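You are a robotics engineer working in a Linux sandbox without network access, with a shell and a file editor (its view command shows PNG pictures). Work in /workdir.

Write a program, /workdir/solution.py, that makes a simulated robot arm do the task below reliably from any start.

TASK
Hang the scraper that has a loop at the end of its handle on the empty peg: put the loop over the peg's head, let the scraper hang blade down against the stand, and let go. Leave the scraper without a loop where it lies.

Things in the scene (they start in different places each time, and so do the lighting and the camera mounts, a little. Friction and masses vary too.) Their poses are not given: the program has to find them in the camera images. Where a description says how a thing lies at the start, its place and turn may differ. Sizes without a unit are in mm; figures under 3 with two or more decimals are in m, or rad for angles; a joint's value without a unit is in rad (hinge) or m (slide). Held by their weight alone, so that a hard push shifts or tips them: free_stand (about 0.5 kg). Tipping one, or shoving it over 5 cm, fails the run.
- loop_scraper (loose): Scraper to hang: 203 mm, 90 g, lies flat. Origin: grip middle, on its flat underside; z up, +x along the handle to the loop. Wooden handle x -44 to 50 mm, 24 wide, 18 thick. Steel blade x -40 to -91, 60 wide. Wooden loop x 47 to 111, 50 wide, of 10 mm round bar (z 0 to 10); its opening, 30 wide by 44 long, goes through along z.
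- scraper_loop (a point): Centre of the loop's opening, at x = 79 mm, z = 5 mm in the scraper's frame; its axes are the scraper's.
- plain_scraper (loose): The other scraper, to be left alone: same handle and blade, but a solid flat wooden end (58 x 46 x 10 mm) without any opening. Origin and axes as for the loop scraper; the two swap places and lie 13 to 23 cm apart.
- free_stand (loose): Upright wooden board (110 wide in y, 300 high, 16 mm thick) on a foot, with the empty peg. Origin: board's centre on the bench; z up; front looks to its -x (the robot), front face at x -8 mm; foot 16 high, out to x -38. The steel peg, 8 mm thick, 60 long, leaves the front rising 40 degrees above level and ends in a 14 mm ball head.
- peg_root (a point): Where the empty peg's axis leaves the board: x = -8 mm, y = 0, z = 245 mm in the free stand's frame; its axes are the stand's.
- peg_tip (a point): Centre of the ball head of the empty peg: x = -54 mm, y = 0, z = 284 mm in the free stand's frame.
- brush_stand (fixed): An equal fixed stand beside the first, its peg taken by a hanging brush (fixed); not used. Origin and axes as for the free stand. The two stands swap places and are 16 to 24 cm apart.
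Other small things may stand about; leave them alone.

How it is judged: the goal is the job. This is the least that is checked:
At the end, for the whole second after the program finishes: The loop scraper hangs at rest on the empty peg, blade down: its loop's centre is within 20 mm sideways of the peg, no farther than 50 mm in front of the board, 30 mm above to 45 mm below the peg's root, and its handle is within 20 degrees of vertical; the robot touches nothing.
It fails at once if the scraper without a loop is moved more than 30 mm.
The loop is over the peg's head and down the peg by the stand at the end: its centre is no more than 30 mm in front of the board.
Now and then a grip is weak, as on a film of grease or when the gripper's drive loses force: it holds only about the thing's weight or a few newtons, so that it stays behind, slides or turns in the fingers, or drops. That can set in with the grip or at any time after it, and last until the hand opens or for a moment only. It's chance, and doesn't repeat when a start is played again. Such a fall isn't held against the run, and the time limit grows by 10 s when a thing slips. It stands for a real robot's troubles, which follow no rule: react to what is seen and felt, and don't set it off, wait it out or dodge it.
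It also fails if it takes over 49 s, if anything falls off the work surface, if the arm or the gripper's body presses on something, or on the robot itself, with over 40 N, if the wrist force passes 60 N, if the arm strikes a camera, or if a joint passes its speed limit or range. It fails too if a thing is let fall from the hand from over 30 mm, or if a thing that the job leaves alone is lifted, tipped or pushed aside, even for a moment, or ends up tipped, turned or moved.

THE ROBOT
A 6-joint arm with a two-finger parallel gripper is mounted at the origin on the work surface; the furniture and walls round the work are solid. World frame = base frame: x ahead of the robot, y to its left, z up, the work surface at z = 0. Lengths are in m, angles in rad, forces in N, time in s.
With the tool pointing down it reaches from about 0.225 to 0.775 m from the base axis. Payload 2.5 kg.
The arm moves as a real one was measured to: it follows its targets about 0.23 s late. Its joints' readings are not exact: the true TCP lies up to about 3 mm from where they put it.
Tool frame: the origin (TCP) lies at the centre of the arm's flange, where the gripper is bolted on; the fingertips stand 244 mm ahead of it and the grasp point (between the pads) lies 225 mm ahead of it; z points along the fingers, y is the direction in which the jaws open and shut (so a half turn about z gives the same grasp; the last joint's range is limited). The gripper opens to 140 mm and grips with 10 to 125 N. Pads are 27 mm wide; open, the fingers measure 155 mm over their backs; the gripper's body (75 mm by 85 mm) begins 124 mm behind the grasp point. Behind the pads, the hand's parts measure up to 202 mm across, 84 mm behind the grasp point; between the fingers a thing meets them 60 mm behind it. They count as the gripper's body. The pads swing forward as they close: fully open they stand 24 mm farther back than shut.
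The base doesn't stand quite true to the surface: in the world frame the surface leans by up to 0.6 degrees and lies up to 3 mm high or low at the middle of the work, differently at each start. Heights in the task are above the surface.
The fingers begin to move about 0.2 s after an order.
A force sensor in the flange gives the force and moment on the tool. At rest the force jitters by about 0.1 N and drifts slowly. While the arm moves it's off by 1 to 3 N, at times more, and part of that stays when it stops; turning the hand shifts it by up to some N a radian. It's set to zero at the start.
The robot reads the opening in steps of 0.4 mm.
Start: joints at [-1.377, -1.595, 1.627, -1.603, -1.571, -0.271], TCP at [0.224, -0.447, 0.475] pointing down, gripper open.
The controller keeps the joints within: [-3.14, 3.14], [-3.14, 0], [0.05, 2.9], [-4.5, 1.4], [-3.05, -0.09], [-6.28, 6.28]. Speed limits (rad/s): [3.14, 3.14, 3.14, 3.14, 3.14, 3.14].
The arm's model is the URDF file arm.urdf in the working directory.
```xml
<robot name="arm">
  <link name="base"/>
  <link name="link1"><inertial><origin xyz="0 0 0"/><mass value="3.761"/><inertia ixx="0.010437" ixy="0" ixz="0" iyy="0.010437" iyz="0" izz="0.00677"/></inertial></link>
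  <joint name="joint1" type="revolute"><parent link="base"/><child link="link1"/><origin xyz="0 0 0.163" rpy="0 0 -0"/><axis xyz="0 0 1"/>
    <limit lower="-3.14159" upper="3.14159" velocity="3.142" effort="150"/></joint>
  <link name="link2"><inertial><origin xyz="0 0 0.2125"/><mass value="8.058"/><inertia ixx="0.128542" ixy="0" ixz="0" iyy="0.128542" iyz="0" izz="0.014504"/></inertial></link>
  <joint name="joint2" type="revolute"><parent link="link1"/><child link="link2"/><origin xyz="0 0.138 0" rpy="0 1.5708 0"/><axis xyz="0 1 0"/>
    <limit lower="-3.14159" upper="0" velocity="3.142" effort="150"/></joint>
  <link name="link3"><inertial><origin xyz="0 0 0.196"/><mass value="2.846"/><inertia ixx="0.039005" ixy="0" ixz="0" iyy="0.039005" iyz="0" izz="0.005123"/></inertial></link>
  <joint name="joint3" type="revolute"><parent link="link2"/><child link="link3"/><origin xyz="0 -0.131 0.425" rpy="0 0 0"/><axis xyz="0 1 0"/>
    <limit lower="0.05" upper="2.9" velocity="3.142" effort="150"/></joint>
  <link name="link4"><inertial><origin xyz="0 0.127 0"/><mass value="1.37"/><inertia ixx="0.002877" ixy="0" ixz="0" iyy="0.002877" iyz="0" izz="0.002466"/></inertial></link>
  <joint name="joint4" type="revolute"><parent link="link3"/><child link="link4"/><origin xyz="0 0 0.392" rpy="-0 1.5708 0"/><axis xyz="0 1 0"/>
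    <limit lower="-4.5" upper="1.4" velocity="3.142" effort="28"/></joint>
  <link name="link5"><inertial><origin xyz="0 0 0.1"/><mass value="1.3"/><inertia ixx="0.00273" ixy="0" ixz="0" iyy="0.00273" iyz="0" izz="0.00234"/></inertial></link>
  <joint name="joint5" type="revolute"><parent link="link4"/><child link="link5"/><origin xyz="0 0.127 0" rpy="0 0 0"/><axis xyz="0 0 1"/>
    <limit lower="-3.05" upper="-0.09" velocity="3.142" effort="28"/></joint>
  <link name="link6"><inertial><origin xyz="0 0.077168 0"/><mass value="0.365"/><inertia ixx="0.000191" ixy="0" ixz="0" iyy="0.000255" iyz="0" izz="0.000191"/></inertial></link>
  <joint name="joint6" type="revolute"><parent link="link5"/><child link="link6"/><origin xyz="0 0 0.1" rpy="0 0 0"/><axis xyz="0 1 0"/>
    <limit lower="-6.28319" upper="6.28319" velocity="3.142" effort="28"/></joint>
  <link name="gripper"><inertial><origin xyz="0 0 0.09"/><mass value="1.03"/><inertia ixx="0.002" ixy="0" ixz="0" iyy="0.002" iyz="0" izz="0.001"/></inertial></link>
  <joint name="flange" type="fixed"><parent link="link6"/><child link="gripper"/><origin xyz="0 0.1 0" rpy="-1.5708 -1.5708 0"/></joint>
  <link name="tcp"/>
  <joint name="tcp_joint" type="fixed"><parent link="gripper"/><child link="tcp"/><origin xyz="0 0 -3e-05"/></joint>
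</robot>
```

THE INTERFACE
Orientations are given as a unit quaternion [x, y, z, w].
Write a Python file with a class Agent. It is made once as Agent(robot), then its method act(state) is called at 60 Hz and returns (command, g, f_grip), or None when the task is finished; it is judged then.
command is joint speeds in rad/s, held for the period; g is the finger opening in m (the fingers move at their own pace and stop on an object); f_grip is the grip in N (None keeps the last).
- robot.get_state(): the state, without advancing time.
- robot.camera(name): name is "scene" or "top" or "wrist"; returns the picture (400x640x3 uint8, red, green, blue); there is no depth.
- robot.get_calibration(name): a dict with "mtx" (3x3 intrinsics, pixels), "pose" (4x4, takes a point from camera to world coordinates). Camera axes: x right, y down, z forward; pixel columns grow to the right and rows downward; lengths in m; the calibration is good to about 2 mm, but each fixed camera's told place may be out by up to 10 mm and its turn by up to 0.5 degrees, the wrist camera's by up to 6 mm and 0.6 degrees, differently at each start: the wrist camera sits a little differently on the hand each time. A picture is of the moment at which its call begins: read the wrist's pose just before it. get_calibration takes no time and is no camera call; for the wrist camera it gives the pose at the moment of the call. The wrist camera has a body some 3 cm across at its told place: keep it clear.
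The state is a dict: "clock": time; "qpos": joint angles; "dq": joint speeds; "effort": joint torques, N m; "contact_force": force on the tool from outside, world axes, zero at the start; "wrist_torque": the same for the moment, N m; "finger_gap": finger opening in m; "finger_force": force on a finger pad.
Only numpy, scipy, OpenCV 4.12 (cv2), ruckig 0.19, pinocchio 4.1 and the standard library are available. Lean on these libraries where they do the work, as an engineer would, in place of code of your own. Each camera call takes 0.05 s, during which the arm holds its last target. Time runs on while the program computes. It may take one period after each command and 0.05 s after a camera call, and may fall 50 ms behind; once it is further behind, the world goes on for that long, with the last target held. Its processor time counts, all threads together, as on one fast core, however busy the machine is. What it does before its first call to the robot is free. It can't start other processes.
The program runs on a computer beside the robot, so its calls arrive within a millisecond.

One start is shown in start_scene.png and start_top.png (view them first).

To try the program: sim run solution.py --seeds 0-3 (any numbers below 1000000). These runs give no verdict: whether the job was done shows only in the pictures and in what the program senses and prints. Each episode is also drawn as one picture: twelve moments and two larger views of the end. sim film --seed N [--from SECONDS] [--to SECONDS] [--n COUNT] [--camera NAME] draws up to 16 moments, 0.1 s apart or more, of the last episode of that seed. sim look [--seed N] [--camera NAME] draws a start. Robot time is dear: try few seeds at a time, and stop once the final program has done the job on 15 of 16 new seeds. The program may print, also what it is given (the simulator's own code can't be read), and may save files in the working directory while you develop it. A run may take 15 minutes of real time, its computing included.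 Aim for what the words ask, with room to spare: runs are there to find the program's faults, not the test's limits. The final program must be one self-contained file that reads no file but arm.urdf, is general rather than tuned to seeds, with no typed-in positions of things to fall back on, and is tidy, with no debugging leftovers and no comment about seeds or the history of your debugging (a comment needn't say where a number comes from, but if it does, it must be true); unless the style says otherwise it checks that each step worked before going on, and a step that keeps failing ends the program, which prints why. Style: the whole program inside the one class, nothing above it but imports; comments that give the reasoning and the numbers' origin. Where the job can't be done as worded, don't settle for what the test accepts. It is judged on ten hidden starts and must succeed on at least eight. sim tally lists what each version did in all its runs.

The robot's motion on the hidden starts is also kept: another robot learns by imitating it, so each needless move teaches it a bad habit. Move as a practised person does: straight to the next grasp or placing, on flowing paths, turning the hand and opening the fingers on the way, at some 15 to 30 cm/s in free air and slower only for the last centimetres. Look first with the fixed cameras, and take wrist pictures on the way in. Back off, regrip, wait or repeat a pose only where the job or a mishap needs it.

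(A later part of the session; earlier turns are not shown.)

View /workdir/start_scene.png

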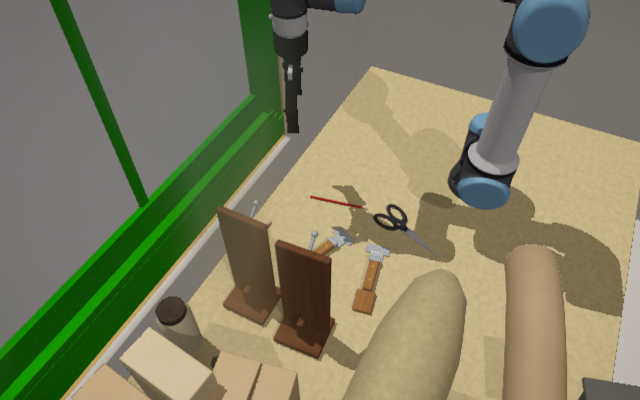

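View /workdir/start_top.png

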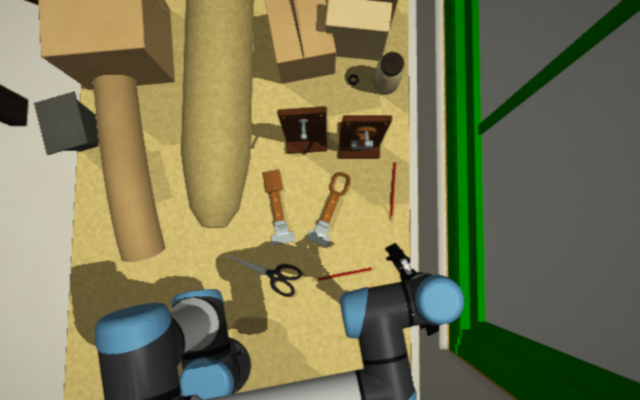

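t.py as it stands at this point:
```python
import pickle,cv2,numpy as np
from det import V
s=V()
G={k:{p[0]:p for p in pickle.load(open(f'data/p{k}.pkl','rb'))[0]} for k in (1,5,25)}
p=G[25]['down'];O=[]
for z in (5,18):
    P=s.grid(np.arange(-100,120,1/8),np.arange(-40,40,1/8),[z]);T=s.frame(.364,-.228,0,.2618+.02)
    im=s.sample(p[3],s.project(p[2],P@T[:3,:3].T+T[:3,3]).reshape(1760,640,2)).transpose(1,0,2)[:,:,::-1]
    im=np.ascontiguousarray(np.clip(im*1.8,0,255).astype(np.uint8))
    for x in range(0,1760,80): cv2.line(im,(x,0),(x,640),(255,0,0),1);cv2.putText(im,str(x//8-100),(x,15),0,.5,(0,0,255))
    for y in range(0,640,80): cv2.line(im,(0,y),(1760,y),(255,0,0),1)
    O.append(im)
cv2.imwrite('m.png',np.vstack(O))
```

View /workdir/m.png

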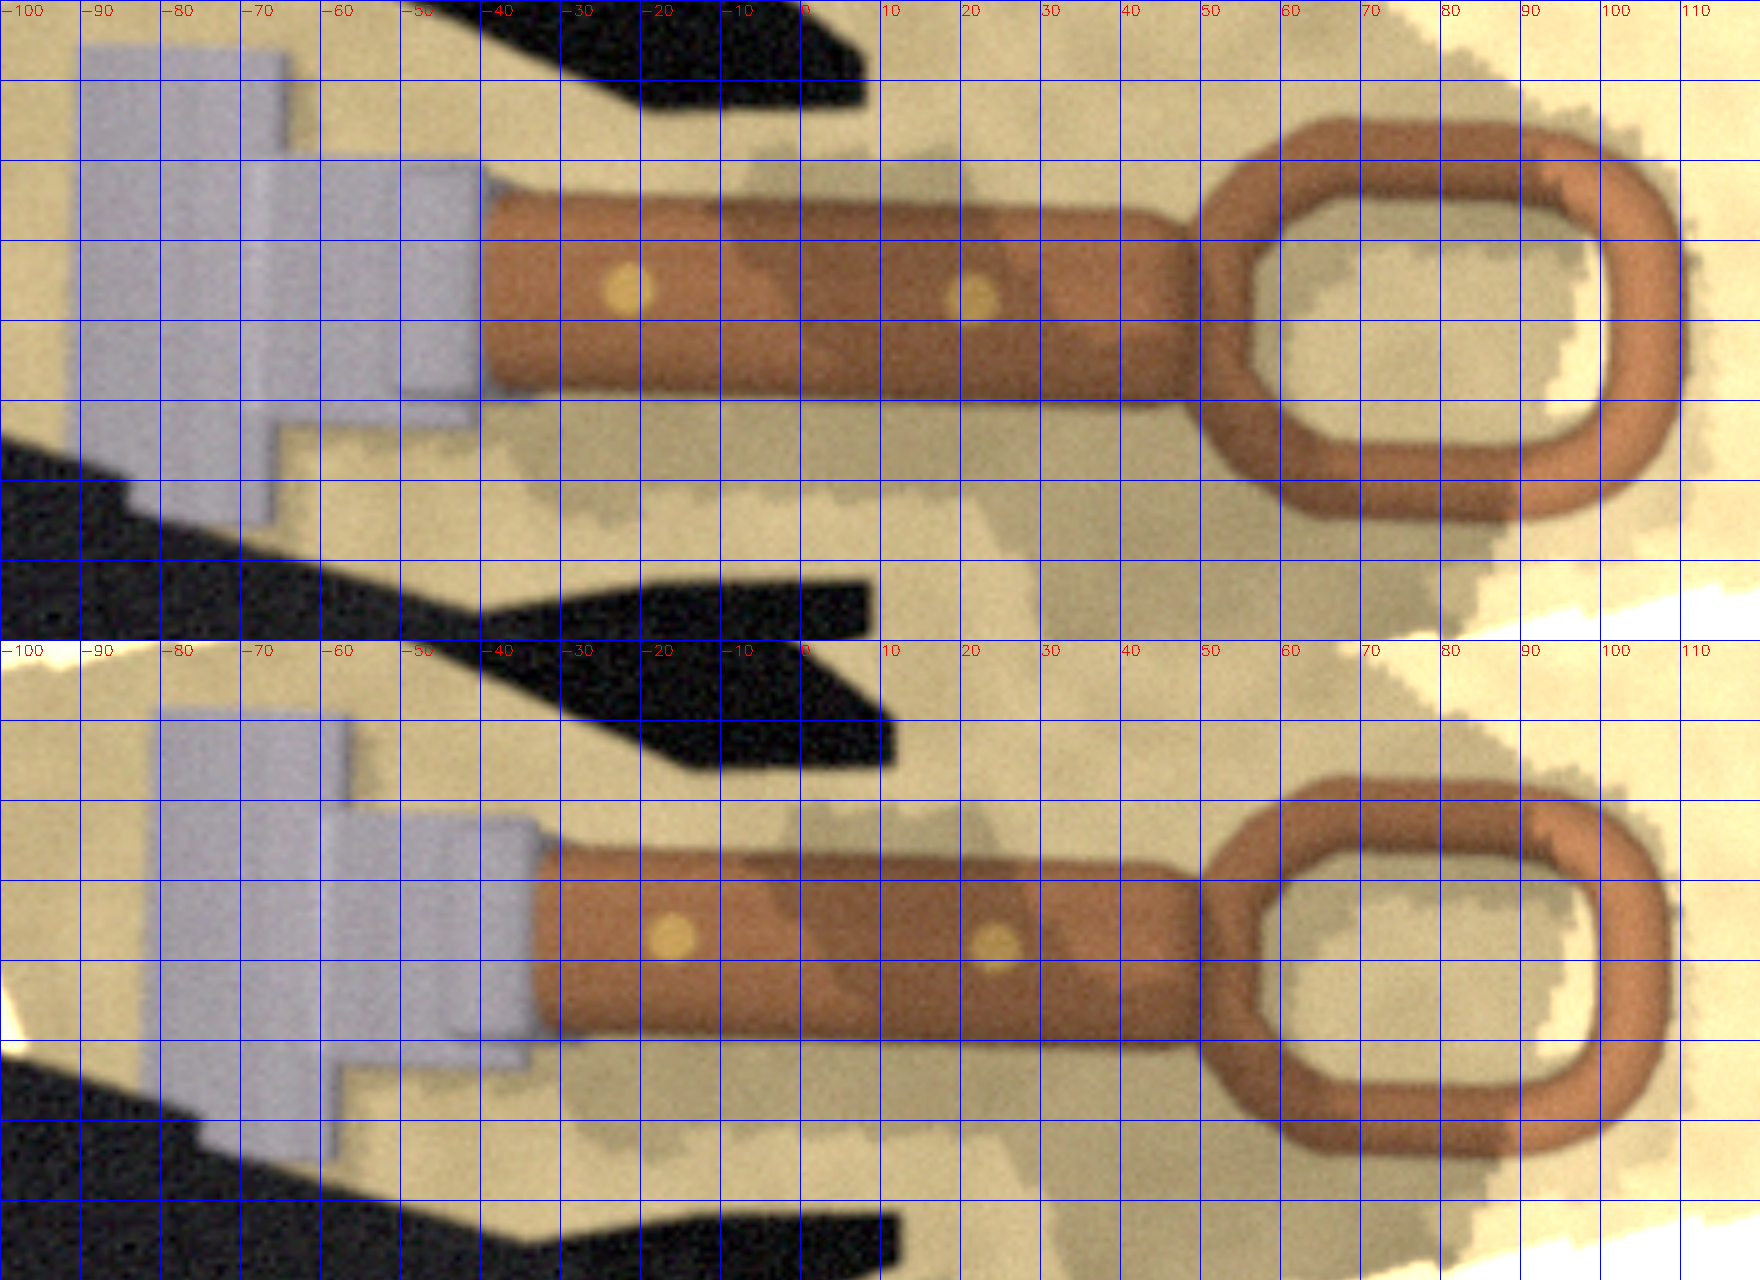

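```bash
cd /workdir; cat > solution.py <<'E'
import cv2
import numpy as np
import pinocchio as pin


class Agent:
    """Hangs the scraper that has a loop on the empty peg.

    The top camera finds the things roughly. The wrist camera, calibrated on the fingertips,
    measures them on the way in. The handle is gripped with that camera on the loop's side, so
    that it later sees loop and peg in one picture and its own errors cancel. Threading is done
    by sight: a newton or so at the peg rocks the 0.5 kg stand, less than the force sensor's error.

    A pose is (x, y, z, yaw, pitch); the jaws always open level, so no roll is needed. The hand's
    frame lies at the grasp point, z towards the flange and x towards the camera's side.
    Shapes are written in mm, everything else in m, rad, s and N.
    """

    DT = 1 / 60
    LAG = 0.23                    # the arm's stated delay
    SPEED, TURN_RATE = 0.20, 1.3  # means over a free move; the peaks are 1.5 times these
    JOINT_RATE = 2.4              # three quarters of the joints' limit
    OPENING = 0.046               # 11 mm to spare on each side of the 24 mm handle
    EMPTY_GAP = 0.012             # half the handle's width: nothing is held below this
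    GRIP_FORCE = 45.0             # ample for 90 g
    HOVER = 0.075                 # height of the last, straight descent onto the handle
    TIP_HEIGHT = 0.003            # fingertips over the bench, so the pads cover most of the handle
    MARGIN = 0.02                 # room kept between the hand and the stands
    ATTEMPTS = 4

    # From the task's description.
    LOOP = np.array([0.079, 0.0, 0.005])
    LOOP_BAR = np.array([0.106, 0.0, 0.005])  # axis of the bar by which the scraper hangs
    PEG_ROOT = np.array([-0.008, 0.0, 0.245])
    PEG_TIP = np.array([-0.054, 0.0, 0.284])
    PEG_AXIS = (PEG_TIP - PEG_ROOT) / np.linalg.norm(PEG_TIP - PEG_ROOT)

    def __init__(self, robot):
        cv2.setNumThreads(1)
        self.robot = robot
        self.arm = pin.buildModelFromUrdf("arm.urdf")
        self.arm_data = self.arm.createData()
        self.tcp = self.arm.getFrameId("tcp")
        self.flange = np.diag([1.0, -1.0, -1.0, 1.0])  # hand frame to tool frame, and back
        self.flange[2, 3] = 0.225
        self.build_shapes()

        self.state = None
        self.joints = None         # the joint targets sent so far
        self.time = 0.0            # the moves' clock; it stands still while the target is held
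        self.moves = []
        self.goal = None           # the hand's pose once all moves have ended
        self.home = None
        self.opening = self.OPENING
        self.mount_fix = np.eye(4)
        self.bench = 0.0           # the bench's height as the hand finds it
        self.stands = None         # poses of the free stand and the brush stand
        self.scraper = None        # the scraper's pose on the bench
        self.first_place = None    # where it lay at the start: a place known to be clear
        self.grip = None           # the scraper's pose in the hand's frame
        self.job = self.work()

    def act(self, state):
        self.state = state
        if self.joints is None:
            self.joints = np.array(state["qpos"])
            hand = self.hand_frame(self.joints)
            self.home = np.r_[hand[:3, 3], np.arctan2(hand[1, 0], hand[0, 0]), 0.0]
            self.goal = self.home
        try:
            next(self.job)
        except StopIteration:
            return None
        # If a joint would run too fast, the clock is slowed, which keeps the hand on its path.
        step = self.solve_joints(self.pose_at(self.time + self.DT), self.joints) - self.joints
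        share = 1 / max(1.0, np.abs(step).max() / (self.JOINT_RATE * self.DT))
        self.time += share * self.DT
        self.joints = self.joints + share * step
        return share * step / self.DT, self.opening, self.GRIP_FORCE

    # ------------------------------------------------------------------ the job
    # Each step is a generator that yields once a period and returns what went wrong, or None.

    def work(self):
        trouble = self.survey()
        if trouble:
            print("Giving up:", trouble)
            return
        for _ in range(self.ATTEMPTS):
            for step in (self.locate, self.pick, self.carry, self.thread, self.release):
                trouble = yield from step()
                if trouble:
                    break
            if trouble:
                print(f"{self.state['clock']:.1f} s: {trouble}")
                trouble = yield from self.recover(trouble)
            if not trouble:
                print("The scraper hangs on the peg.")
                return
        print(f"Giving up after {self.ATTEMPTS} attempts:", trouble)

    def survey(self):
        """Calibrate the wrist camera on the open fingertips and find the stands."""
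        view = self.look("wrist")
        # The spreads are the mount's stated errors, with 0.6 degrees taken at the fingertips.
        seen, quality = self.fit(self.from_hand(view), self.finger_outline, np.zeros(5),
                                 search=(0.008, 0.008, 0.005, 0, 0),
                                 spread=(0.006, 0.006, 0.005, 0.01, 0))
        if quality < 0.6:
            return "the wrist camera does not show the fingertips"
        self.mount_fix = np.linalg.inv(self.frame(seen))
        for _ in range(self.ATTEMPTS):
            self.stands = self.find_stands(self.look("top"))
            if self.stands is not None:
                return None
        return "the two stands were not found"

    def locate(self):
        """Find the scraper on the bench; move the arm only if it hides it from all cameras."""
        stand = self.stands[0]
        overlook = np.r_[self.stands[:, :2].mean(0) - (0.3, 0), self.home[2], stand[3], 0]
        for lookout in (None, overlook, self.home):
            if lookout is not None:
                yield from self.until(self.travel(lookout) + self.LAG)
            for camera in ("top", "wrist", "scene"):
                self.scraper = self.find_scraper(self.look(camera))
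                if self.scraper is not None:
                    return None
        return "the scraper with the loop is not to be seen"

    def pick(self):
        """Reach for the handle, correct by two wrist pictures on the way, and grip it."""
        # Of the equal headings, take the one with the least turning there and on to the stand.
        middle = (self.goal[3] + self.stands[0, 3]) / 2
        self.scraper[3] = middle + (self.scraper[3] - middle + np.pi) % (2 * np.pi) - np.pi
        self.grip = self.choose_grip()
        if self.grip is None:
            return "the scraper lies too close to a stand to be gripped"
        up = np.array([0, 0, self.HOVER, 0, 0])
        arrival = self.travel(self.grasp_pose(self.grip) + up)

        rough = self.scraper
        for moment in (arrival - 0.3, arrival, arrival + 0.4):
            yield from self.until(moment)
            if self.measure_scraper(search=(0.03, 0.03, 0, 0.1, 0)):
                break
        else:
            return "the wrist camera does not confirm the scraper"
        correction = self.move(self.grasp_pose(self.grip) + up, 0.55)
        arrival = self.move(self.grasp_pose(self.grip), 1.15)
        yield from self.until(correction)
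        if self.measure_scraper(search=(0.006, 0.006, 0, 0, 0)):
            self.move(self.grasp_pose(self.grip), arrival - self.time)
        if self.first_place is None:
            # The top camera's error is nearly the same at the stands as at the scraper.
            self.stands[:, :3] += self.scraper[:3] - rough[:3]
            self.first_place, self.bench = self.scraper.copy(), self.scraper[2]

        if not (yield from self.until(arrival + 0.05, self.bump_test())):
            return "the fingers met something on the way down"
        self.opening = 0.0  # the fingers start 0.2 s late, by when the arm has caught up
        yield from self.until(self.time + 0.8, lambda: self.state["finger_force"] > 5)
        yield from self.until(self.time + 0.05)
        if not self.EMPTY_GAP < self.state["finger_gap"] < 0.03:
            self.opening = self.OPENING
            yield from self.until(self.time + 0.3)
            return "the fingers did not close on the handle"
        return None

    def carry(self):
        """Lift the scraper and turn it upright on the way to a place in line with the peg."""
        # Rising first clears the things on the bench before the scraper swings round over them.
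        self.move(self.goal + (0, 0, 0.14, 0, 0), 1.0)
        if not (yield from self.until(self.time + 0.35, self.hand_empty)):
            return "the scraper stayed behind"
        arrival = self.travel(self.entry_pose(), self.grip)
        if not (yield from self.until(self.time + 0.35, self.hand_empty)):
            return "the scraper stayed behind"
        if not self.measure_grip(self.look("wrist")):
            return "the scraper slipped as it was lifted"
        self.move(self.entry_pose(), arrival - self.time)
        if not (yield from self.until(arrival - 0.25, self.hand_empty)):
            return "the scraper fell from the fingers"
        return None

    def thread(self):
        """Pass the loop over the head and down the peg, turning the scraper to hang."""
        for _ in range(self.ATTEMPTS):
            # Both pictures are taken, and acted on, before the loop gets to the head.
            start = self.time
            arrival = self.move(self.threaded_pose(), 1.35)
            for moment, duration, limit in ((0.15, 0.45, 0.02), (0.5, 0.3, 0.005)):
                if not (yield from self.until(start + moment, self.hand_empty)):
                    return "the scraper fell from the fingers"
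                view = self.look("wrist")
                if not self.measure_grip(view):
                    return "the scraper slipped too far to be threaded"
                aligned = self.measure_stand(view) and self.loop_error(self.threaded_pose()) < limit
                if not aligned:
                    break
                self.move(self.threaded_pose(), duration)
            if aligned:
                break
            self.halt()
            yield from self.until(self.travel(self.entry_pose(), self.grip), self.hand_empty)
        else:
            return "the loop could not be lined up with the peg"

        bumped = self.bump_test()
        stopped = lambda: bumped() or self.hand_empty()
        if (yield from self.until(arrival - 0.45, stopped)):
            arrival = self.move(self.seated_pose(), 1.1)
            if (yield from self.until(arrival - 0.4, stopped)):
                view = self.look("wrist")
                if not self.measure_grip(view):
                    return "the scraper slipped at the peg"
                self.measure_stand(view)
                if (yield from self.until(self.move(self.seated_pose(), 0.4) + 0.1, stopped)):
                    return None
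        return "the scraper caught or slipped at the peg"

    def release(self):
        """Let go, draw the fingers back, and see that the scraper hangs."""
        self.opening = self.OPENING
        if (yield from self.until(self.time + 1.0, lambda: self.state["finger_gap"] > 0.03)):
            return "the fingers did not open"
        back = np.r_[0.07 * self.frame(self.goal)[:3, 2], 0, 0]
        arrival = self.move(self.goal + back, 0.7)
        for delay in (0.1, 0.4, 0.8):  # it may still swing in the first picture
            yield from self.until(arrival + delay)
            if self.hangs(self.look("wrist")):
                return None
        return "the scraper is not on the peg"

    def recover(self, trouble):
        """Free the hand for another attempt. Returns None if the scraper hangs after all."""
        self.halt()
        if self.opening == 0:
            if self.loop_on_peg():
                return (yield from self.release())
            if not self.hand_empty():
                yield from self.put_down()
            self.opening = self.OPENING
            yield from self.until(self.time + 0.3)
        rise = self.bench + 0.1 - self.goal[2]
        if rise > 0.02:
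            yield from self.until(self.move(self.goal + (0, 0, rise, 0, 0), 0.6))
        return trouble

    def put_down(self):
        """Lay a badly held scraper where it first lay, as level as the hand has room for."""
        for pitch in np.linspace(np.clip(-self.grip[4], -0.8, 0.8), 0, 9):
            pose = self.hand_pose(self.grip, np.zeros(3), self.first_place[:3],
                                  self.first_place[3], pitch + self.grip[4])
            balls = self.balls(self.grip)
            lowest = (self.place(pose, balls[:, :3])[:, 2] - balls[:, 3]).min()
            pose[2] += self.bench - lowest
            if self.clearance(pose, self.grip) > self.MARGIN:
                break
        arrival = self.travel(pose + (0, 0, 0.12, 0, 0), self.grip)
        if (yield from self.until(arrival - 0.5, self.hand_empty)):
            arrival = self.move(pose, 1.3)
            yield from self.until(arrival - 0.6)
            yield from self.until(arrival, self.bump_test())

    def hand_empty(self):
        return self.state["finger_gap"] < self.EMPTY_GAP

    def bump_test(self):
        """A test for a new force that is well beyond the sensor's 3 N error in motion."""
        before = np.array(self.state["contact_force"])
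        return lambda: np.linalg.norm(self.state["contact_force"] - before) > 12

    # ------------------------------------------------------------------ where the hand goes

    def hand_pose(self, grip, point, target, yaw, pitch):
        """The hand pose that brings a point of the scraper, turned as given, to a target."""
        pose = np.array([0, 0, 0, yaw, pitch - grip[4]])
        pose[:3] = target - self.place(pose, self.place(grip, point))
        return pose

    def grasp_pose(self, grip):
        return self.hand_pose(grip, np.zeros(3), self.scraper[:3], *self.scraper[3:])

    def choose_grip(self):
        """Tilt the hand over the loop, by 15 degrees if the stands leave room.

        The hand then still slopes down when the scraper is upright, which keeps the wrist off
        the bench and joint 4 off its limit.
        """
        for margin in (self.MARGIN, self.MARGIN / 3):
            for tilt in np.radians(np.arange(15, -21, -5)):
                # The pads' lowest corner: 19 mm past the grasp point and half of 27 mm aside.
                height = self.TIP_HEIGHT + 0.019 * np.cos(tilt) + 0.0135 * abs(np.sin(tilt))
                grip = np.array([0, 0, -height / np.cos(tilt), 0, -tilt])
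                descent = self.grasp_pose(grip) + np.outer(np.linspace(0, 0.1, 5), (0, 0, 1, 0, 0))
                if self.clearance(descent) > margin:
                    return grip
        return None

    def peg_pose(self, point, target, lean):
        """Hold a point of the scraper at a target in the stand's frame, its blade leaning out."""
        stand = self.stands[0]
        return self.hand_pose(self.grip, point, self.place(stand, target), stand[3],
                              self.reachable_lean(point, target, lean) - np.pi / 2)

    def reachable_lean(self, point, target, least):
        """The least lean that leaves the joints 0.1 rad of range and the wrist 11 cm of height."""
        stand = self.stands[0]
        joints = self.solve_joints(self.home, self.joints, steps=12)
        # From a hand sloping down by 0.9 rad, which is always in reach, to one at 0.18 rad.
        leans = np.maximum(self.grip[4] + np.linspace(0.9, 0.18, 19), least)
        best = leans[0]
        for lean in leans:
            pose = self.hand_pose(self.grip, point, self.place(stand, target), stand[3],
                                  lean - np.pi / 2)
            joints = self.solve_joints(pose, joints, steps=12)
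            room = np.minimum(joints - self.arm.lowerPositionLimit,
                              self.arm.upperPositionLimit - joints).min()
            if room < 0.1 or self.arm_data.oMi[4].translation[2] < 0.11:
                break
            best = lean
        return best

    def entry_pose(self):
        """The loop 55 mm short of the head, leaning so as to face nearly along the peg."""
        return self.peg_pose(self.LOOP, self.PEG_TIP + 0.055 * self.PEG_AXIS, np.radians(28))

    def threaded_pose(self):
        """The loop 22 mm past the head."""
        return self.peg_pose(self.LOOP, self.PEG_TIP - 0.022 * self.PEG_AXIS, np.radians(22))

    def seated_pose(self):
        """All but hanging: the loop's end bar 2 mm off the peg and 7 mm off the board."""
        above_peg = np.cross((0, 1, 0), self.PEG_AXIS)
        target = self.PEG_ROOT + 0.025 * self.PEG_AXIS + 0.011 * above_peg
        return self.peg_pose(self.LOOP_BAR, target, np.radians(2))

    def loop_error(self, pose):
        """How far the moves under way would leave the loop from where this hand pose has it."""
        loop = self.place(self.grip, self.LOOP)
        return np.linalg.norm(self.place(pose, loop) - self.place(self.goal, loop))

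    def loop_on_peg(self):
        """Whether the loop, as last seen in the hand, has been brought past the peg's head."""
        loop = self.place(self.goal, self.place(self.grip, self.LOOP))
        return np.linalg.norm(loop - self.place(self.stands[0], self.PEG_ROOT)) < 0.055

    def balls(self, grip=None):
        """Balls (x, y, z, radius) round the hand and, given a grip, round the scraper in it."""
        if grip is None:
            return self.hand_balls
        held = np.c_[self.place(grip, self.scraper_balls[:, :3]), self.scraper_balls[:, 3]]
        return np.r_[self.hand_balls, held]

    def clearance(self, poses, grip=None):
        """The least distance to either stand over the given hand poses."""
        balls = self.balls(grip)
        centres = self.place(poses, balls[:, :3])
        least = np.inf
        for stand in self.frame(self.stands):
            local = (centres - stand[:3, 3]) @ stand[:3, :3]
            for low, high in self.stand_boxes:
                distance = np.linalg.norm(local - np.clip(local, low, high), axis=-1)
                least = min(least, (distance - balls[:, 3]).min())
        return least

    # ------------------------------------------------------------------ motion
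    # The path is the sum of smooth moves that may overlap, so that one flows into the next
    # and a correction can be added without stopping.

    def move(self, pose, duration, bow=0.0):
        """Begin a move from the present goal to a new one; returns the time at which it ends."""
        self.moves.append((self.time, duration, pose - self.goal, bow))
        self.goal = pose
        return self.time + duration

    def travel(self, pose, grip=None):
        """Begin a move through free air, bowed away from the stands only as far as needed."""
        change = pose - self.goal
        duration = max(0.8, np.linalg.norm(change[:3]) / self.SPEED + 0.2,
                       np.linalg.norm(change[3:]) / self.TURN_RATE + 0.2)
        arrival = self.move(pose, duration)
        times = np.linspace(self.time, arrival, 25)
        wanted = min(self.MARGIN, self.clearance(self.pose_at(times[[0, -1]]), grip) - 0.003)
        for bow in np.arange(0, 0.11, 0.02):
            self.moves[-1] = (self.time, duration, change, bow)
            if self.clearance(self.pose_at(times), grip) >= wanted:
                break
        return arrival

    def pose_at(self, time):
        pose = self.goal
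        for start, duration, change, bow in self.moves:
            phase = np.clip((np.asarray(time)[..., None] - start) / duration, 0, 1)
            done = phase ** 2 * (3 - 2 * phase)
            pose = pose - change * (1 - done) - 4 * done * (1 - done) * (bow, 0, 0, 0, 0)
        return pose

    def halt(self):
        self.goal, self.moves = self.pose_at(self.time), []

    def until(self, time, interrupt=lambda: False):
        """Let the moves run up to a time; returns False if interrupted before that."""
        while self.time < time:
            if interrupt():
                return False
            yield
        return True

    def hand_frame(self, joints):
        pin.framesForwardKinematics(self.arm, self.arm_data, joints)
        return self.arm_data.oMf[self.tcp].homogeneous @ self.flange

    def solve_joints(self, pose, joints, steps=3):
        """Inverse kinematics by Newton steps, kept short so that the arm keeps its posture."""
        target = pin.SE3(self.frame(pose) @ self.flange)
        for _ in range(steps):
            jacobian = pin.computeFrameJacobian(self.arm, self.arm_data, joints, self.tcp)
            pin.framesForwardKinematics(self.arm, self.arm_data, joints)
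            error = pin.log6(self.arm_data.oMf[self.tcp].actInv(target)).vector
            if error @ error < 1e-14:
                break
            step = np.linalg.solve(jacobian, error)
            joints = joints + step / max(1.0, np.abs(step).max() / 0.5)
        return joints

    # ------------------------------------------------------------------ geometry

    @staticmethod
    def frame(pose):
        """The 4x4 matrix of a pose, or the matrices of an array of poses."""
        pose = np.asarray(pose, float)
        cy, sy = np.cos(pose[..., 3]), np.sin(pose[..., 3])
        cp, sp = np.cos(pose[..., 4]), np.sin(pose[..., 4])
        zero = np.zeros_like(cy)
        rows = np.array([[cy * cp, -sy, cy * sp, pose[..., 0]],
                         [sy * cp, cy, sy * sp, pose[..., 1]],
                         [-sp, zero, cp, pose[..., 2]],
                         [zero, zero, zero, zero + 1]])
        return rows if pose.ndim == 1 else rows.transpose(2, 0, 1)

    def place(self, pose, points):
        """Points of a thing that has this pose (or each of these poses), in the outer frame."""
        frame = self.frame(pose)
        if frame.ndim == 2:
            return points @ frame[:3, :3].T + frame[:3, 3]
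        return points @ frame[:, :3, :3].transpose(0, 2, 1).copy() + frame[:, None, :3, 3]

    @staticmethod
    def grid(*axes):
        return np.stack(np.meshgrid(*axes, indexing="ij"), -1).reshape(-1, len(axes))

    @staticmethod
    def edges(corners, contrast, spacing, radius=0, depth=(0, 0, 0)):
        """Sample a line that runs anticlockwise round a thing as the camera sees it.

        A row holds point, direction, depth, contrast and radius. The visible edge lies a radius
        outside the line, at whichever end of +-depth stands out more. Contrast weighs by how
        much the inside may be brighter, redder or bluer than what lies behind it.
        """
        corners, rows = np.array(corners, float), []
        for a, b in zip(corners, corners[1:]):
            length = np.linalg.norm(b - a)
            count = max(1, round(length / spacing))
            for share in (np.arange(count) + 0.5) / count:
                rows.append(np.r_[(a + share * (b - a)) / 1000, (b - a) / length,
                                  np.divide(depth, 1000), contrast, radius / 1000])
        return np.array(rows)

    def build_shapes(self):
        """Sizes are the task's; roundings, the blade's neck and the links are read off pictures."""
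        def both_sides(*halves):
            half = np.vstack(halves)
            return np.r_[half, half * (1, -1, 1, -1, 1, -1, 1, 1, 1, 1, 1, 1, 1)]

        wood, steel, board, shiny, black = (0.7, 6, 0), (0, 0, 6), (-1, 4, 0), (1, 0, 3), (-1, 0, 0)
        bar = [(x, y, 5) for x, y in
               ((52, 0), (52, 7), (58, 15), (67, 20), (90, 20), (97, 18.5), (103, 14), (106, 7),
                (106, 0))]
        self.scraper_outline = both_sides(
            self.edges(bar[:1:-1], wood, 5, radius=5),
            self.edges(bar, wood, 5, radius=5),
            self.edges([(42, 8, 9), (-30, 8, 9)], wood, 8, radius=4, depth=(0, 0, 5)),
            self.edges([(-33.5, 8, 19), (-33.5, 0, 19)], (0, 6, -3), 3),
            self.edges([(-48, 17, 4), (-64, 17, 4)], steel, 8),
            self.edges([(-66, 19, 3), (-66, 30, 3), (-91, 30, 3), (-91, 0, 3)], steel, 5))
        rim = np.linspace(0, np.pi, 9)[:, None]
        head = 1000 * self.PEG_TIP + 0.01 * (np.cos(rim) * np.cross((0, 1, 0), self.PEG_AXIS)
                                             + np.sin(rim) * (0, 1, 0))
        self.stand_outline = both_sides(
            self.edges([(0, 0, 297), (0, 50, 297)], board, 4, radius=3, depth=(5, 0, 0)),
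            self.edges([(0, 52, 294), (0, 52, 60)], board, 9, radius=3, depth=(5, 0, 0)),
            self.edges(head, shiny, 1, radius=7))
        self.finger_outline = both_sides(
            self.edges([(-13.5, 70, 30), (-13.5, 70, 7)], black, 4),
            self.edges([(-12, 70, 5), (12, 70, 5)], black, 2),
            self.edges([(13.5, 71.5, 5), (13.5, 75.5, 5)], black, 1))

        self.bar_points = np.r_[bar[2:], np.multiply(bar[2:-1], (1, -1, 1))] / 1000
        fingers = [(0, side * y, z, radius) for side in (-1, 1) for y, z, radius in
                   ((22, -6, 15), (22, 20, 16), (35, 55, 24), (42, 95, 26), (40, 140, 30))]
        body = [(0, 0, 160, 48), (0, 0, 215, 45), (0, 0, 270, 45), (0, 0, 325, 65)]
        camera = [(73, 17, 205, 24)]
        self.hand_balls = np.array(fingers + body + camera) / 1000
        self.scraper_balls = np.r_[self.grid((-86, -70, 62, 84, 104), (-22, 0, 22), 5, 9),
                                   self.grid((-45, -20, 5, 30), 0, 9, 13)] / 1000
        self.stand_boxes = np.array([[(-8, -55, 0), (8, 55, 300)],       # board
                                     [(-38, -56, 0), (60, 56, 16)],      # foot
                                     [(-61, -7, 245), (-8, 7, 291)]]) / 1000  # peg

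    # ------------------------------------------------------------------ pictures

    def look(self, camera):
        """A picture as log brightness, redness and blueness; shadows hardly change the last two."""
        view = dict(self.robot.get_calibration(camera))
        if camera == "wrist":
            state = self.robot.get_state()
            hand = view["hand"] = self.hand_frame(np.array(state["qpos"]))
            view["gap"] = state["finger_gap"]
            view["pose"] = hand @ self.mount_fix @ np.linalg.inv(hand) @ view["pose"]
        picture = cv2.GaussianBlur(self.robot.camera(camera).astype(np.float32), (3, 3), 0.7)
        r, g, b = cv2.split(picture + 10)  # the offset keeps noise in dark places from ruling
        view["colour"] = cv2.merge([np.log(r + g + b), (r - g) / (r + g), (b - g) / (b + g)])
        return view

    @staticmethod
    def from_hand(view):
        """The same wrist view, for measuring poses in the hand's frame."""
        return dict(view, pose=np.linalg.inv(view["hand"]) @ view["pose"])

    @staticmethod
    def project(view, points):
        to_pixels = view["pose"][:3, :3] @ view["mtx"].T
        rays = (points.reshape(-1, 3) - view["pose"][:3, 3]) @ to_pixels
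        return (rays[:, :2] / np.maximum(rays[:, 2:], 0.02)).reshape(*points.shape[:-1], 2)

    @staticmethod
    def sample(image, pixels):
        return cv2.remap(image, pixels.astype(np.float32), None, cv2.INTER_LINEAR,
                         borderMode=cv2.BORDER_REPLICATE)

    def probe(self, view, origins, yaw):
        """A function that averages an image over points of a thing, for each of its origins."""
        def mean(image, points):
            turned = self.place((0, 0, 0, yaw, 0), points)
            return self.sample(image, self.project(view, origins[:, None] + turned)).mean(1)
        return mean

    def find_scraper(self, view):
        """Search the arm's reach for a wooden handle with a blade and an open loop."""
        _, red, blue = cv2.split(view["colour"])
        xs, ys = np.arange(0.1, 0.78, 0.004), np.arange(-0.7, 0.7, 0.004)
        places = self.grid(xs, ys, self.bench)
        pixels = self.project(view, places + (0, 0, 0.012)).reshape(len(xs), len(ys), 2)
        # Most of what is yellowish is bench: wood is redder than that, steel bluer.
        bench = blue[::4, ::4] <= max(-0.1, np.quantile(blue[::4, ::4], 0.2))
        wood = np.clip((red - np.median(red[::4, ::4][bench]) - 0.025) / 0.07, 0, 1)
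        steel = np.clip((blue + 0.13) / 0.08, 0, 1) * (1 - wood)
        # The origin lies well inside a strip of wood some six cells (24 mm) wide.
        inside = cv2.distanceTransform(np.uint8(self.sample(wood, pixels) > 0.6), cv2.DIST_L2, 3)
        widest = cv2.dilate(inside, np.ones((5, 5)))
        origins = places[((inside > 1.5) & (inside > widest - 1.2) & (widest < 6)).ravel()]
        if not len(origins):
            return None

        bar = self.bar_points
        hole, beyond = (self.LOOP + scale * (bar[::2] - self.LOOP) for scale in (0.3, 1.5))
        handle = self.grid((-25, 0, 20, 40), (-6, 6), 18) / 1000
        beside = self.grid((-20, 30), (-24, 24), 5) / 1000
        blade = self.grid((-83, -72), (-18, 18), 2) / 1000
        # The open loop earns half the score, so the plain scraper cannot get much over 0.5.
        best, found = 0.62, None
        for yaw in np.radians(np.arange(-180, 180, 5)):
            mean = self.probe(view, origins, yaw)
            loop = mean(wood, bar) - np.maximum(mean(wood, hole), mean(wood, beyond))
            score = (2 * loop + mean(wood, handle) - mean(wood, beside) + mean(steel, blade)) / 4
            if score.max() > best:
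                best, found = score.max(), np.r_[origins[score.argmax()], yaw, 0]
        return found

    def find_stands(self, view):
        """Both stands as seen from above, the one with the empty peg first."""
        light, red, blue = cv2.split(view["colour"])
        # Any bright grey spot in reddish surroundings may be a peg's head.
        spot = cv2.GaussianBlur(light, (0, 0), 1.0) - cv2.blur(light, (11, 11))
        rows, columns = np.nonzero((spot > 0.1) & (blue > -0.14) & (cv2.blur(red, (41, 41)) > 0.02))
        rays = (np.c_[columns, rows, np.ones(len(rows))]
                @ np.linalg.inv(view["mtx"]).T @ view["pose"][:3, :3].T)
        eye = view["pose"][:3, 3]
        heads = eye + rays * (self.PEG_TIP[2] - eye[2]) / rays[:, 2:]
        if not len(heads):
            return None

        across = (-48, -24, 0, 24, 48)
        top, behind, foot, before, ends, past_ends, head, face, hung = (
            self.grid(*axes) / 1000 for axes in (
                (1, across, 300), (16, across, 300), (-32, across, 16), (-48, across, 0),
                ((0, 5), (-50, 50), 300), ((0, 5), (-63, 63), 300), ((-57, -51), (-3, 3), 284),
                (-8, (-42, 42), (200, 240, 265)), (-18, (-20, -15, 15, 20), (215, 230, 245, 255))))
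        guesses = []
        for yaw in np.radians(np.arange(-40, 41, 4)):
            origins = heads - self.place((0, 0, 0, yaw, 0), self.PEG_TIP)
            mean = self.probe(view, origins, yaw)
            dark = mean(light, face)
            # A geometric mean, so that every one of these signs of a stand must be there.
            signs = (mean(light, behind) - mean(light, top), mean(light, head) - dark,
                     mean(light, before) - mean(light, foot),
                     mean(light, past_ends) - mean(light, ends),
                     4 * (mean(red, top) - mean(red, behind)))
            score = np.prod(np.clip(signs, 0, 2), axis=0) ** (1 / len(signs))
            guesses.append(np.c_[origins, np.tile((yaw, 0), (len(heads), 1)), score,
                                 mean(light, hung) - dark])
        guesses = np.vstack(guesses)
        first = guesses[guesses[:, 5].argmax()]
        apart = np.linalg.norm(guesses[:, :2] - first[:2], axis=1)
        others = guesses[:, 5] * ((apart > 0.12) & (apart < 0.28))  # stated: 16 to 24 cm
        if others.max() < 0.35:
            return None
        stands = np.array([first, guesses[others.argmax()]])
        return stands[np.argsort(stands[:, 6]), :5]  # the brush is brighter than a bare board

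    def measure_scraper(self, search):
        view = self.look("wrist")
        pose, quality = self.fit(view, self.scraper_outline, self.scraper, search,
                                 spread=(0.02, 0.02, 0.004, 0.1, 0), hidden=self.hidden(view))
        if quality > 0.6:
            self.scraper = pose
        return quality > 0.6

    def measure_stand(self, view):
        pose, quality = self.fit(view, self.stand_outline, self.stands[0],
                                 search=(0.018, 0.018, 0, 0.08, 0),
                                 spread=(0.02, 0.02, 0.003, 0.1, 0),
                                 hidden=self.hidden(view, self.grip))
        if quality > 0.55:
            self.stands[0] = pose
        return quality > 0.55

    def measure_grip(self, view):
        """Update the scraper's pose in the hand; returns whether it can be hung from there."""
        hidden, view = self.hidden(view), self.from_hand(view)
        pose, quality = self.fit(view, self.scraper_outline, self.grip, (0.004, 0, 0, 0, 0),
                                 (0.005, 0.002, 0.002, 0.02, 0.03), hidden)
        if quality < 0.75:
            # Between flat pads it can only have slid along them or turned about the jaws' axis.
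            slipped = self.fit(view, self.scraper_outline, self.grip, (0.04, 0, 0.012, 0, 1.0),
                               (0.01, 0.002, 0.005, 0.02, 0.2), hidden)
            pose, quality = max((pose, quality), slipped, key=lambda result: result[1])
        if quality < 0.5:
            return False
        self.grip = pose
        return -0.75 < pose[4] < 0.4

    def hangs(self, view):
        """Whether the scraper is seen upright with its loop down the peg, by the board."""
        stand = self.stands[0]
        # At rest its end bar lies on the peg, 16 mm above the root.
        origin = self.PEG_ROOT + (-0.004, 0, 0.016 - self.LOOP_BAR[0])
        pose, quality = self.fit(view, self.scraper_outline,
                                 np.r_[self.place(stand, origin), stand[3], -np.pi / 2],
                                 search=(0.008, 0.012, 0.012, 0, 0),
                                 spread=(0.01, 0.01, 0.01, 0.1, 0.1), hidden=self.hidden(view))
        miss = self.place(pose, self.LOOP_BAR) - self.place(stand, self.PEG_ROOT + (-0.005, 0, 0.016))
        return quality > 0.45 and np.linalg.norm(miss) < 0.022

    def hidden(self, view, grip=None):
        """Mask of what the hand, and the scraper if it is held, hide in a wrist picture."""
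        half = 500 * view["gap"]
        pad = np.r_[self.grid((-14, 14), (half, half + 9), -19),
                    self.grid((-14, 14), (half, half + 27), 46)]
        links = np.r_[self.grid((-19, 19), (half + 3, half + 40), 44),
                      self.grid((-19, 19), (6, 70), 140)]
        parts = [part * (1, side, 1) / 1000 for part in (pad, links) for side in (-1, 1)]
        parts.append(self.grid((-38, 38), (-43, 43), (135, 160)) / 1000)
        held = [] if grip is None else [self.place(grip, points) for points in (
            self.grid((-44, 57), (-13, 13), (0, 18)) / 1000,
            self.grid((-91, -40), (-30, 30), (0, 6)) / 1000)]
        view = self.from_hand(view)
        mask = np.zeros(view["colour"].shape[:2], np.uint8)
        for part in parts + held:
            cv2.fillConvexPoly(mask, cv2.convexHull(np.int32(self.project(view, part))), 1)
        if grip is not None:
            ring = np.int32(self.project(view, self.place(grip, self.bar_points)))
            cv2.polylines(mask, [cv2.convexHull(ring)], True, 1, 16)  # 10 mm, seen from 21 cm
        mask[[0, -1]] = mask[:, [0, -1]] = 1
        return cv2.dilate(mask, np.ones((7, 7)))

    def silhouette(self, view, outline, pose):
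        """The outline's visible edge points in the thing's frame, and their outward directions
        in the picture."""
        frame = self.frame(pose)
        points, along, depth = outline[:, 0:3], outline[:, 3:6], outline[:, 6:9]
        eye = (view["pose"][:3, 3] - frame[:3, 3]) @ frame[:3, :3]
        out = np.cross(along, eye - points)
        out /= np.linalg.norm(out, axis=1, keepdims=True)
        points = points + out * outline[:, 12:] + depth * np.sign((out * depth).sum(1))[:, None]
        here, ahead = self.project(view, self.place(pose, np.array([points, points + 1e-3 * along])))
        normals = (ahead - here)[:, ::-1] * (-1, 1)
        return points, normals / (np.linalg.norm(normals, axis=1, keepdims=True) + 1e-9)

    def edge_strength(self, view, pixels, step, contrast):
        change = self.sample(view["colour"], pixels - step) - self.sample(view["colour"], pixels + step)
        return np.maximum(change * contrast.astype(np.float32), 0) @ np.ones(3, np.float32)

    def fit(self, view, outline, guess, search, spread, hidden=None):
        """Fit an outline to a picture's edges; returns the pose and the share that matches.

        A grid of +-search about the guess finds the thing; robust Gauss-Newton steps then refine
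        its pose, held to the grid's best by +-spread where the picture says little.
        """
        if hidden is None:
            hidden = np.zeros(view["colour"].shape[:2], np.uint8)
        contrast = outline[:, 9:12]
        # Grid steps that shift an edge by about the 5 pixels across which it is sensed.
        counts = np.ceil(np.divide(search, (0.0035, 0.0035, 0.006, 0.05, 0.08))).astype(int)
        poses = guess + self.grid(*(np.linspace(-s, s, 2 * n + 1) for s, n in zip(search, counts)))
        points, normals = self.silhouette(view, outline[::2], guess)
        pixels = self.project(view, self.place(poses, points))
        strength = np.minimum(self.edge_strength(view, pixels, 2.5 * normals, contrast[::2]), 0.6)
        pose = start = poses[(strength * (self.sample(hidden, pixels) == 0)).sum(1).argmax()]

        free = np.nonzero(spread)[0]
        prior = np.diag(1 / np.array(spread)[free] ** 2)
        nudges = np.r_[np.zeros((1, 5)), 1e-5 * np.eye(5)[free]]
        for reach in (5, 4, 3, 2.5, 2.5):
            points, normals = self.silhouette(view, outline, pose)
            pixels = self.project(view, self.place(pose + nudges, points))
            jacobian = ((pixels[1:] - pixels[0]) * normals).sum(2).T / 1e-5
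            offsets = np.arange(-reach, reach + 0.1, 0.25)
            strength = self.edge_strength(view, pixels[0] + offsets[:, None, None] * normals,
                                          1.2 * normals, contrast)
            error = offsets[strength.argmax(0)]
            visible = self.sample(hidden, pixels[:1])[0] == 0
            sharp = visible & (strength.max(0) > 0.2) & (np.abs(error) < reach)
            weighted = jacobian.T * (sharp / (1 + (3 * error / reach) ** 2))
            pose = pose.copy()
            pose[free] += np.linalg.solve(weighted @ jacobian + prior,
                                          weighted @ error + prior @ (start - pose)[free])
        # An outline that is mostly hidden cannot count as well matched.
        return pose, (sharp & (np.abs(error) < 1.6)).sum() / max(visible.sum(), 0.5 * len(outline))
E
cat > off.py <<'E'
import pickle,cv2,numpy as np,time
from solution import Agent
np.set_printoptions(precision=4,suppress=True,linewidth=200)
class R:
    def get_state(s): return s.p[4]
    def get_calibration(s,n): return s.p[2]
    def camera(s,n): return s.p[3]
def overlay(a,im,view,outline,pose,hidden,txt):
    o=im[:,:,::-1].copy()
    if hidden is not None: o[hidden>0,0]=np.minimum(o[hidden>0,0].astype(int)+60,255)
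    o=cv2.resize(o,None,fx=2,fy=2,interpolation=cv2.INTER_CUBIC)
    P,n=a.silhouette(view,outline,pose)
    for u in a.project(view,a.place(pose,P)): cv2.circle(o,tuple(int(x) for x in u*2+1),1,(0,255,0),-1)
    o=o[:760,420:920].copy();cv2.putText(o,txt,(5,750),0,.6,(0,0,255),2);return o
O=[]
class A(Agent):
    def fit(s,view,outline,guess,search,spread,hidden=None):
        t=time.time();p,q=super().fit(view,outline,guess,search,spread,hidden)
        print('  ',s.robot.p[0],len(outline),p,'q %.2f  %.0f ms'%(q,1e3*(time.time()-t)))
        O.append(overlay(s,s.robot.p[3],view,outline,p,hidden,s.robot.p[0]));return p,q
if __name__=='__main__':
  for k in (1,5,25):
    G={p[0]:p for p in pickle.load(open(f'data/p{k}.pkl','rb'))[0]};r=R();a=A(r);print(k)
    r.p=G['start'];seen,q=a.fit(a.from_hand(a.look('wrist')),a.finger_outline,np.zeros(5),(.008,.008,.005,0,0),(.006,.006,.005,.01,0));a.mount_fix=np.linalg.inv(a.frame(seen))
    r.p=G['top'];v=a.look('top');a.stands=a.find_stands(v);a.scraper=r0=a.find_scraper(v);print(a.stands,r0)
    for t in ('way','pre')+(('down',) if k!=1 else ()): r.p=G[t];a.scraper=r0;a.measure_scraper((.03,.03,0,.1,0))
    if k==1: O.clear();continue
    a.stands[:,:3]+=a.scraper[:3]-r0[:3]
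    t=.3 if k==5 else 0;a.grip=np.array([.028*np.sin(t),0,-.028*np.cos(t),0,-t])
    for t in ('shut','lift','car','far','near'):
        r.p=G[t];v=a.look('wrist');a.measure_grip(v)
        if t in('car','far','near'):a.measure_stand(v)
  O=[O[i] for i in (0,2,5,7,10,11,-1,-2)]
  cv2.imwrite('m.png',np.vstack([np.hstack(O[i:i+4]) for i in (0,4)]))
E
OMP_NUM_THREADS=1 python3 off.py
```

View /workdir/m.png

```text
1
   start 44 [-0.002   0.0039  0.0035  0.0059  0.    ] q 1.00  3 ms
[[ 0.5474 -0.3378  0.      0.1396  0.    ]
 [ 0.5985 -0.1713  0.     -0.1396  0.    ]] [ 0.432  -0.248   0.      0.8727  0.    ]
   way 112 [ 0.4383 -0.2601 -0.0042  0.8688  0.    ] q 1.00  16 ms
   pre 112 [ 0.4398 -0.2609 -0.0055  0.8695  0.    ] q 0.98  9 ms
5
   start 44 [ 0.0057 -0.0019  0.0011  0.005   0.    ] q 0.91  3 ms
[[ 0.6035 -0.3501  0.     -0.0698  0.    ]
 [ 0.6308 -0.1785  0.     -0.4189  0.    ]] [ 0.484  -0.124   0.      2.7925  0.    ]
   way 112 [ 0.489  -0.1179 -0.0015  2.8421  0.    ] q 0.38  9 ms
   pre 112 [ 0.4908 -0.1206 -0.0056  2.8221  0.    ] q 0.92  11 ms
   down 112 [ 0.4902 -0.1205 -0.0022  2.8225  0.    ] q 0.92  10 ms
   shut 112 [ 0.0008 -0.0003 -0.028   0.0075 -0.2619] q 0.98  3 ms
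   lift 112 [ 0.0006 -0.0011 -0.0278  0.015  -0.2454] q 0.87  3 ms
   car 112 [ 0.0008 -0.0014 -0.0267  0.0217 -0.2477] q 0.94  4 ms
   car 92 [ 0.6154 -0.3517 -0.0096 -0.0315  0.    ] q 0.85  7 ms
   far 112 [ 0.0013 -0.001  -0.0273  0.0158 -0.2529] q 0.83  3 ms
   far 92 [ 0.6157 -0.3509 -0.0089 -0.0509  0.    ] q 0.89  6 ms
   near 112 [ 0.0016 -0.001  -0.0271  0.0156 -0.2615] q 0.89  3 ms
   near 92 [ 0.616  -0.3505 -0.0089 -0.0494  0.    ] q 0.98  5 ms
25
   start 44 [-0.0021  0.0038  0.0036  0.0059  0.    ] q 0.86  3 ms
[[ 0.6002 -0.2076  0.      0.      0.    ]
 [ 0.5495 -0.3557  0.     -0.2094  0.    ]] [ 0.356  -0.24    0.      0.3491  0.    ]
   way 112 [ 0.3673 -0.2322 -0.0033  0.3062  0.    ] q 1.00  12 ms
   pre 112 [ 0.3673 -0.2329 -0.0021  0.3055  0.    ] q 0.97  13 ms
   down 112 [ 0.3676 -0.2333 -0.0045  0.3055  0.    ] q 0.96  11 ms
   shut 112 [ 0.0024 -0.0005 -0.0325 -0.0019 -0.0191] q 1.00  3 ms
   lift 112 [ 0.0023 -0.0004 -0.0345 -0.0027 -0.0437] q 1.00  2 ms
   car 112 [ 0.003  -0.0004 -0.0334 -0.0018 -0.0454] q 0.97  3 ms
   car 92 [ 0.62   -0.2053 -0.0066 -0.025   0.    ] q 0.91  6 ms
   far 112 [ 0.0026 -0.0003 -0.0339 -0.0034 -0.0339] q 0.87  3 ms
   far 92 [ 0.6186 -0.205  -0.0052 -0.0259  0.    ] q 0.93  6 ms
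   near 112 [-0.0036 -0.0003 -0.0354  0.0067  0.0119] q 0.93  3 ms
   near 92 [ 0.6187 -0.2055 -0.0052 -0.0148  0.    ] q 0.93  6 ms
```

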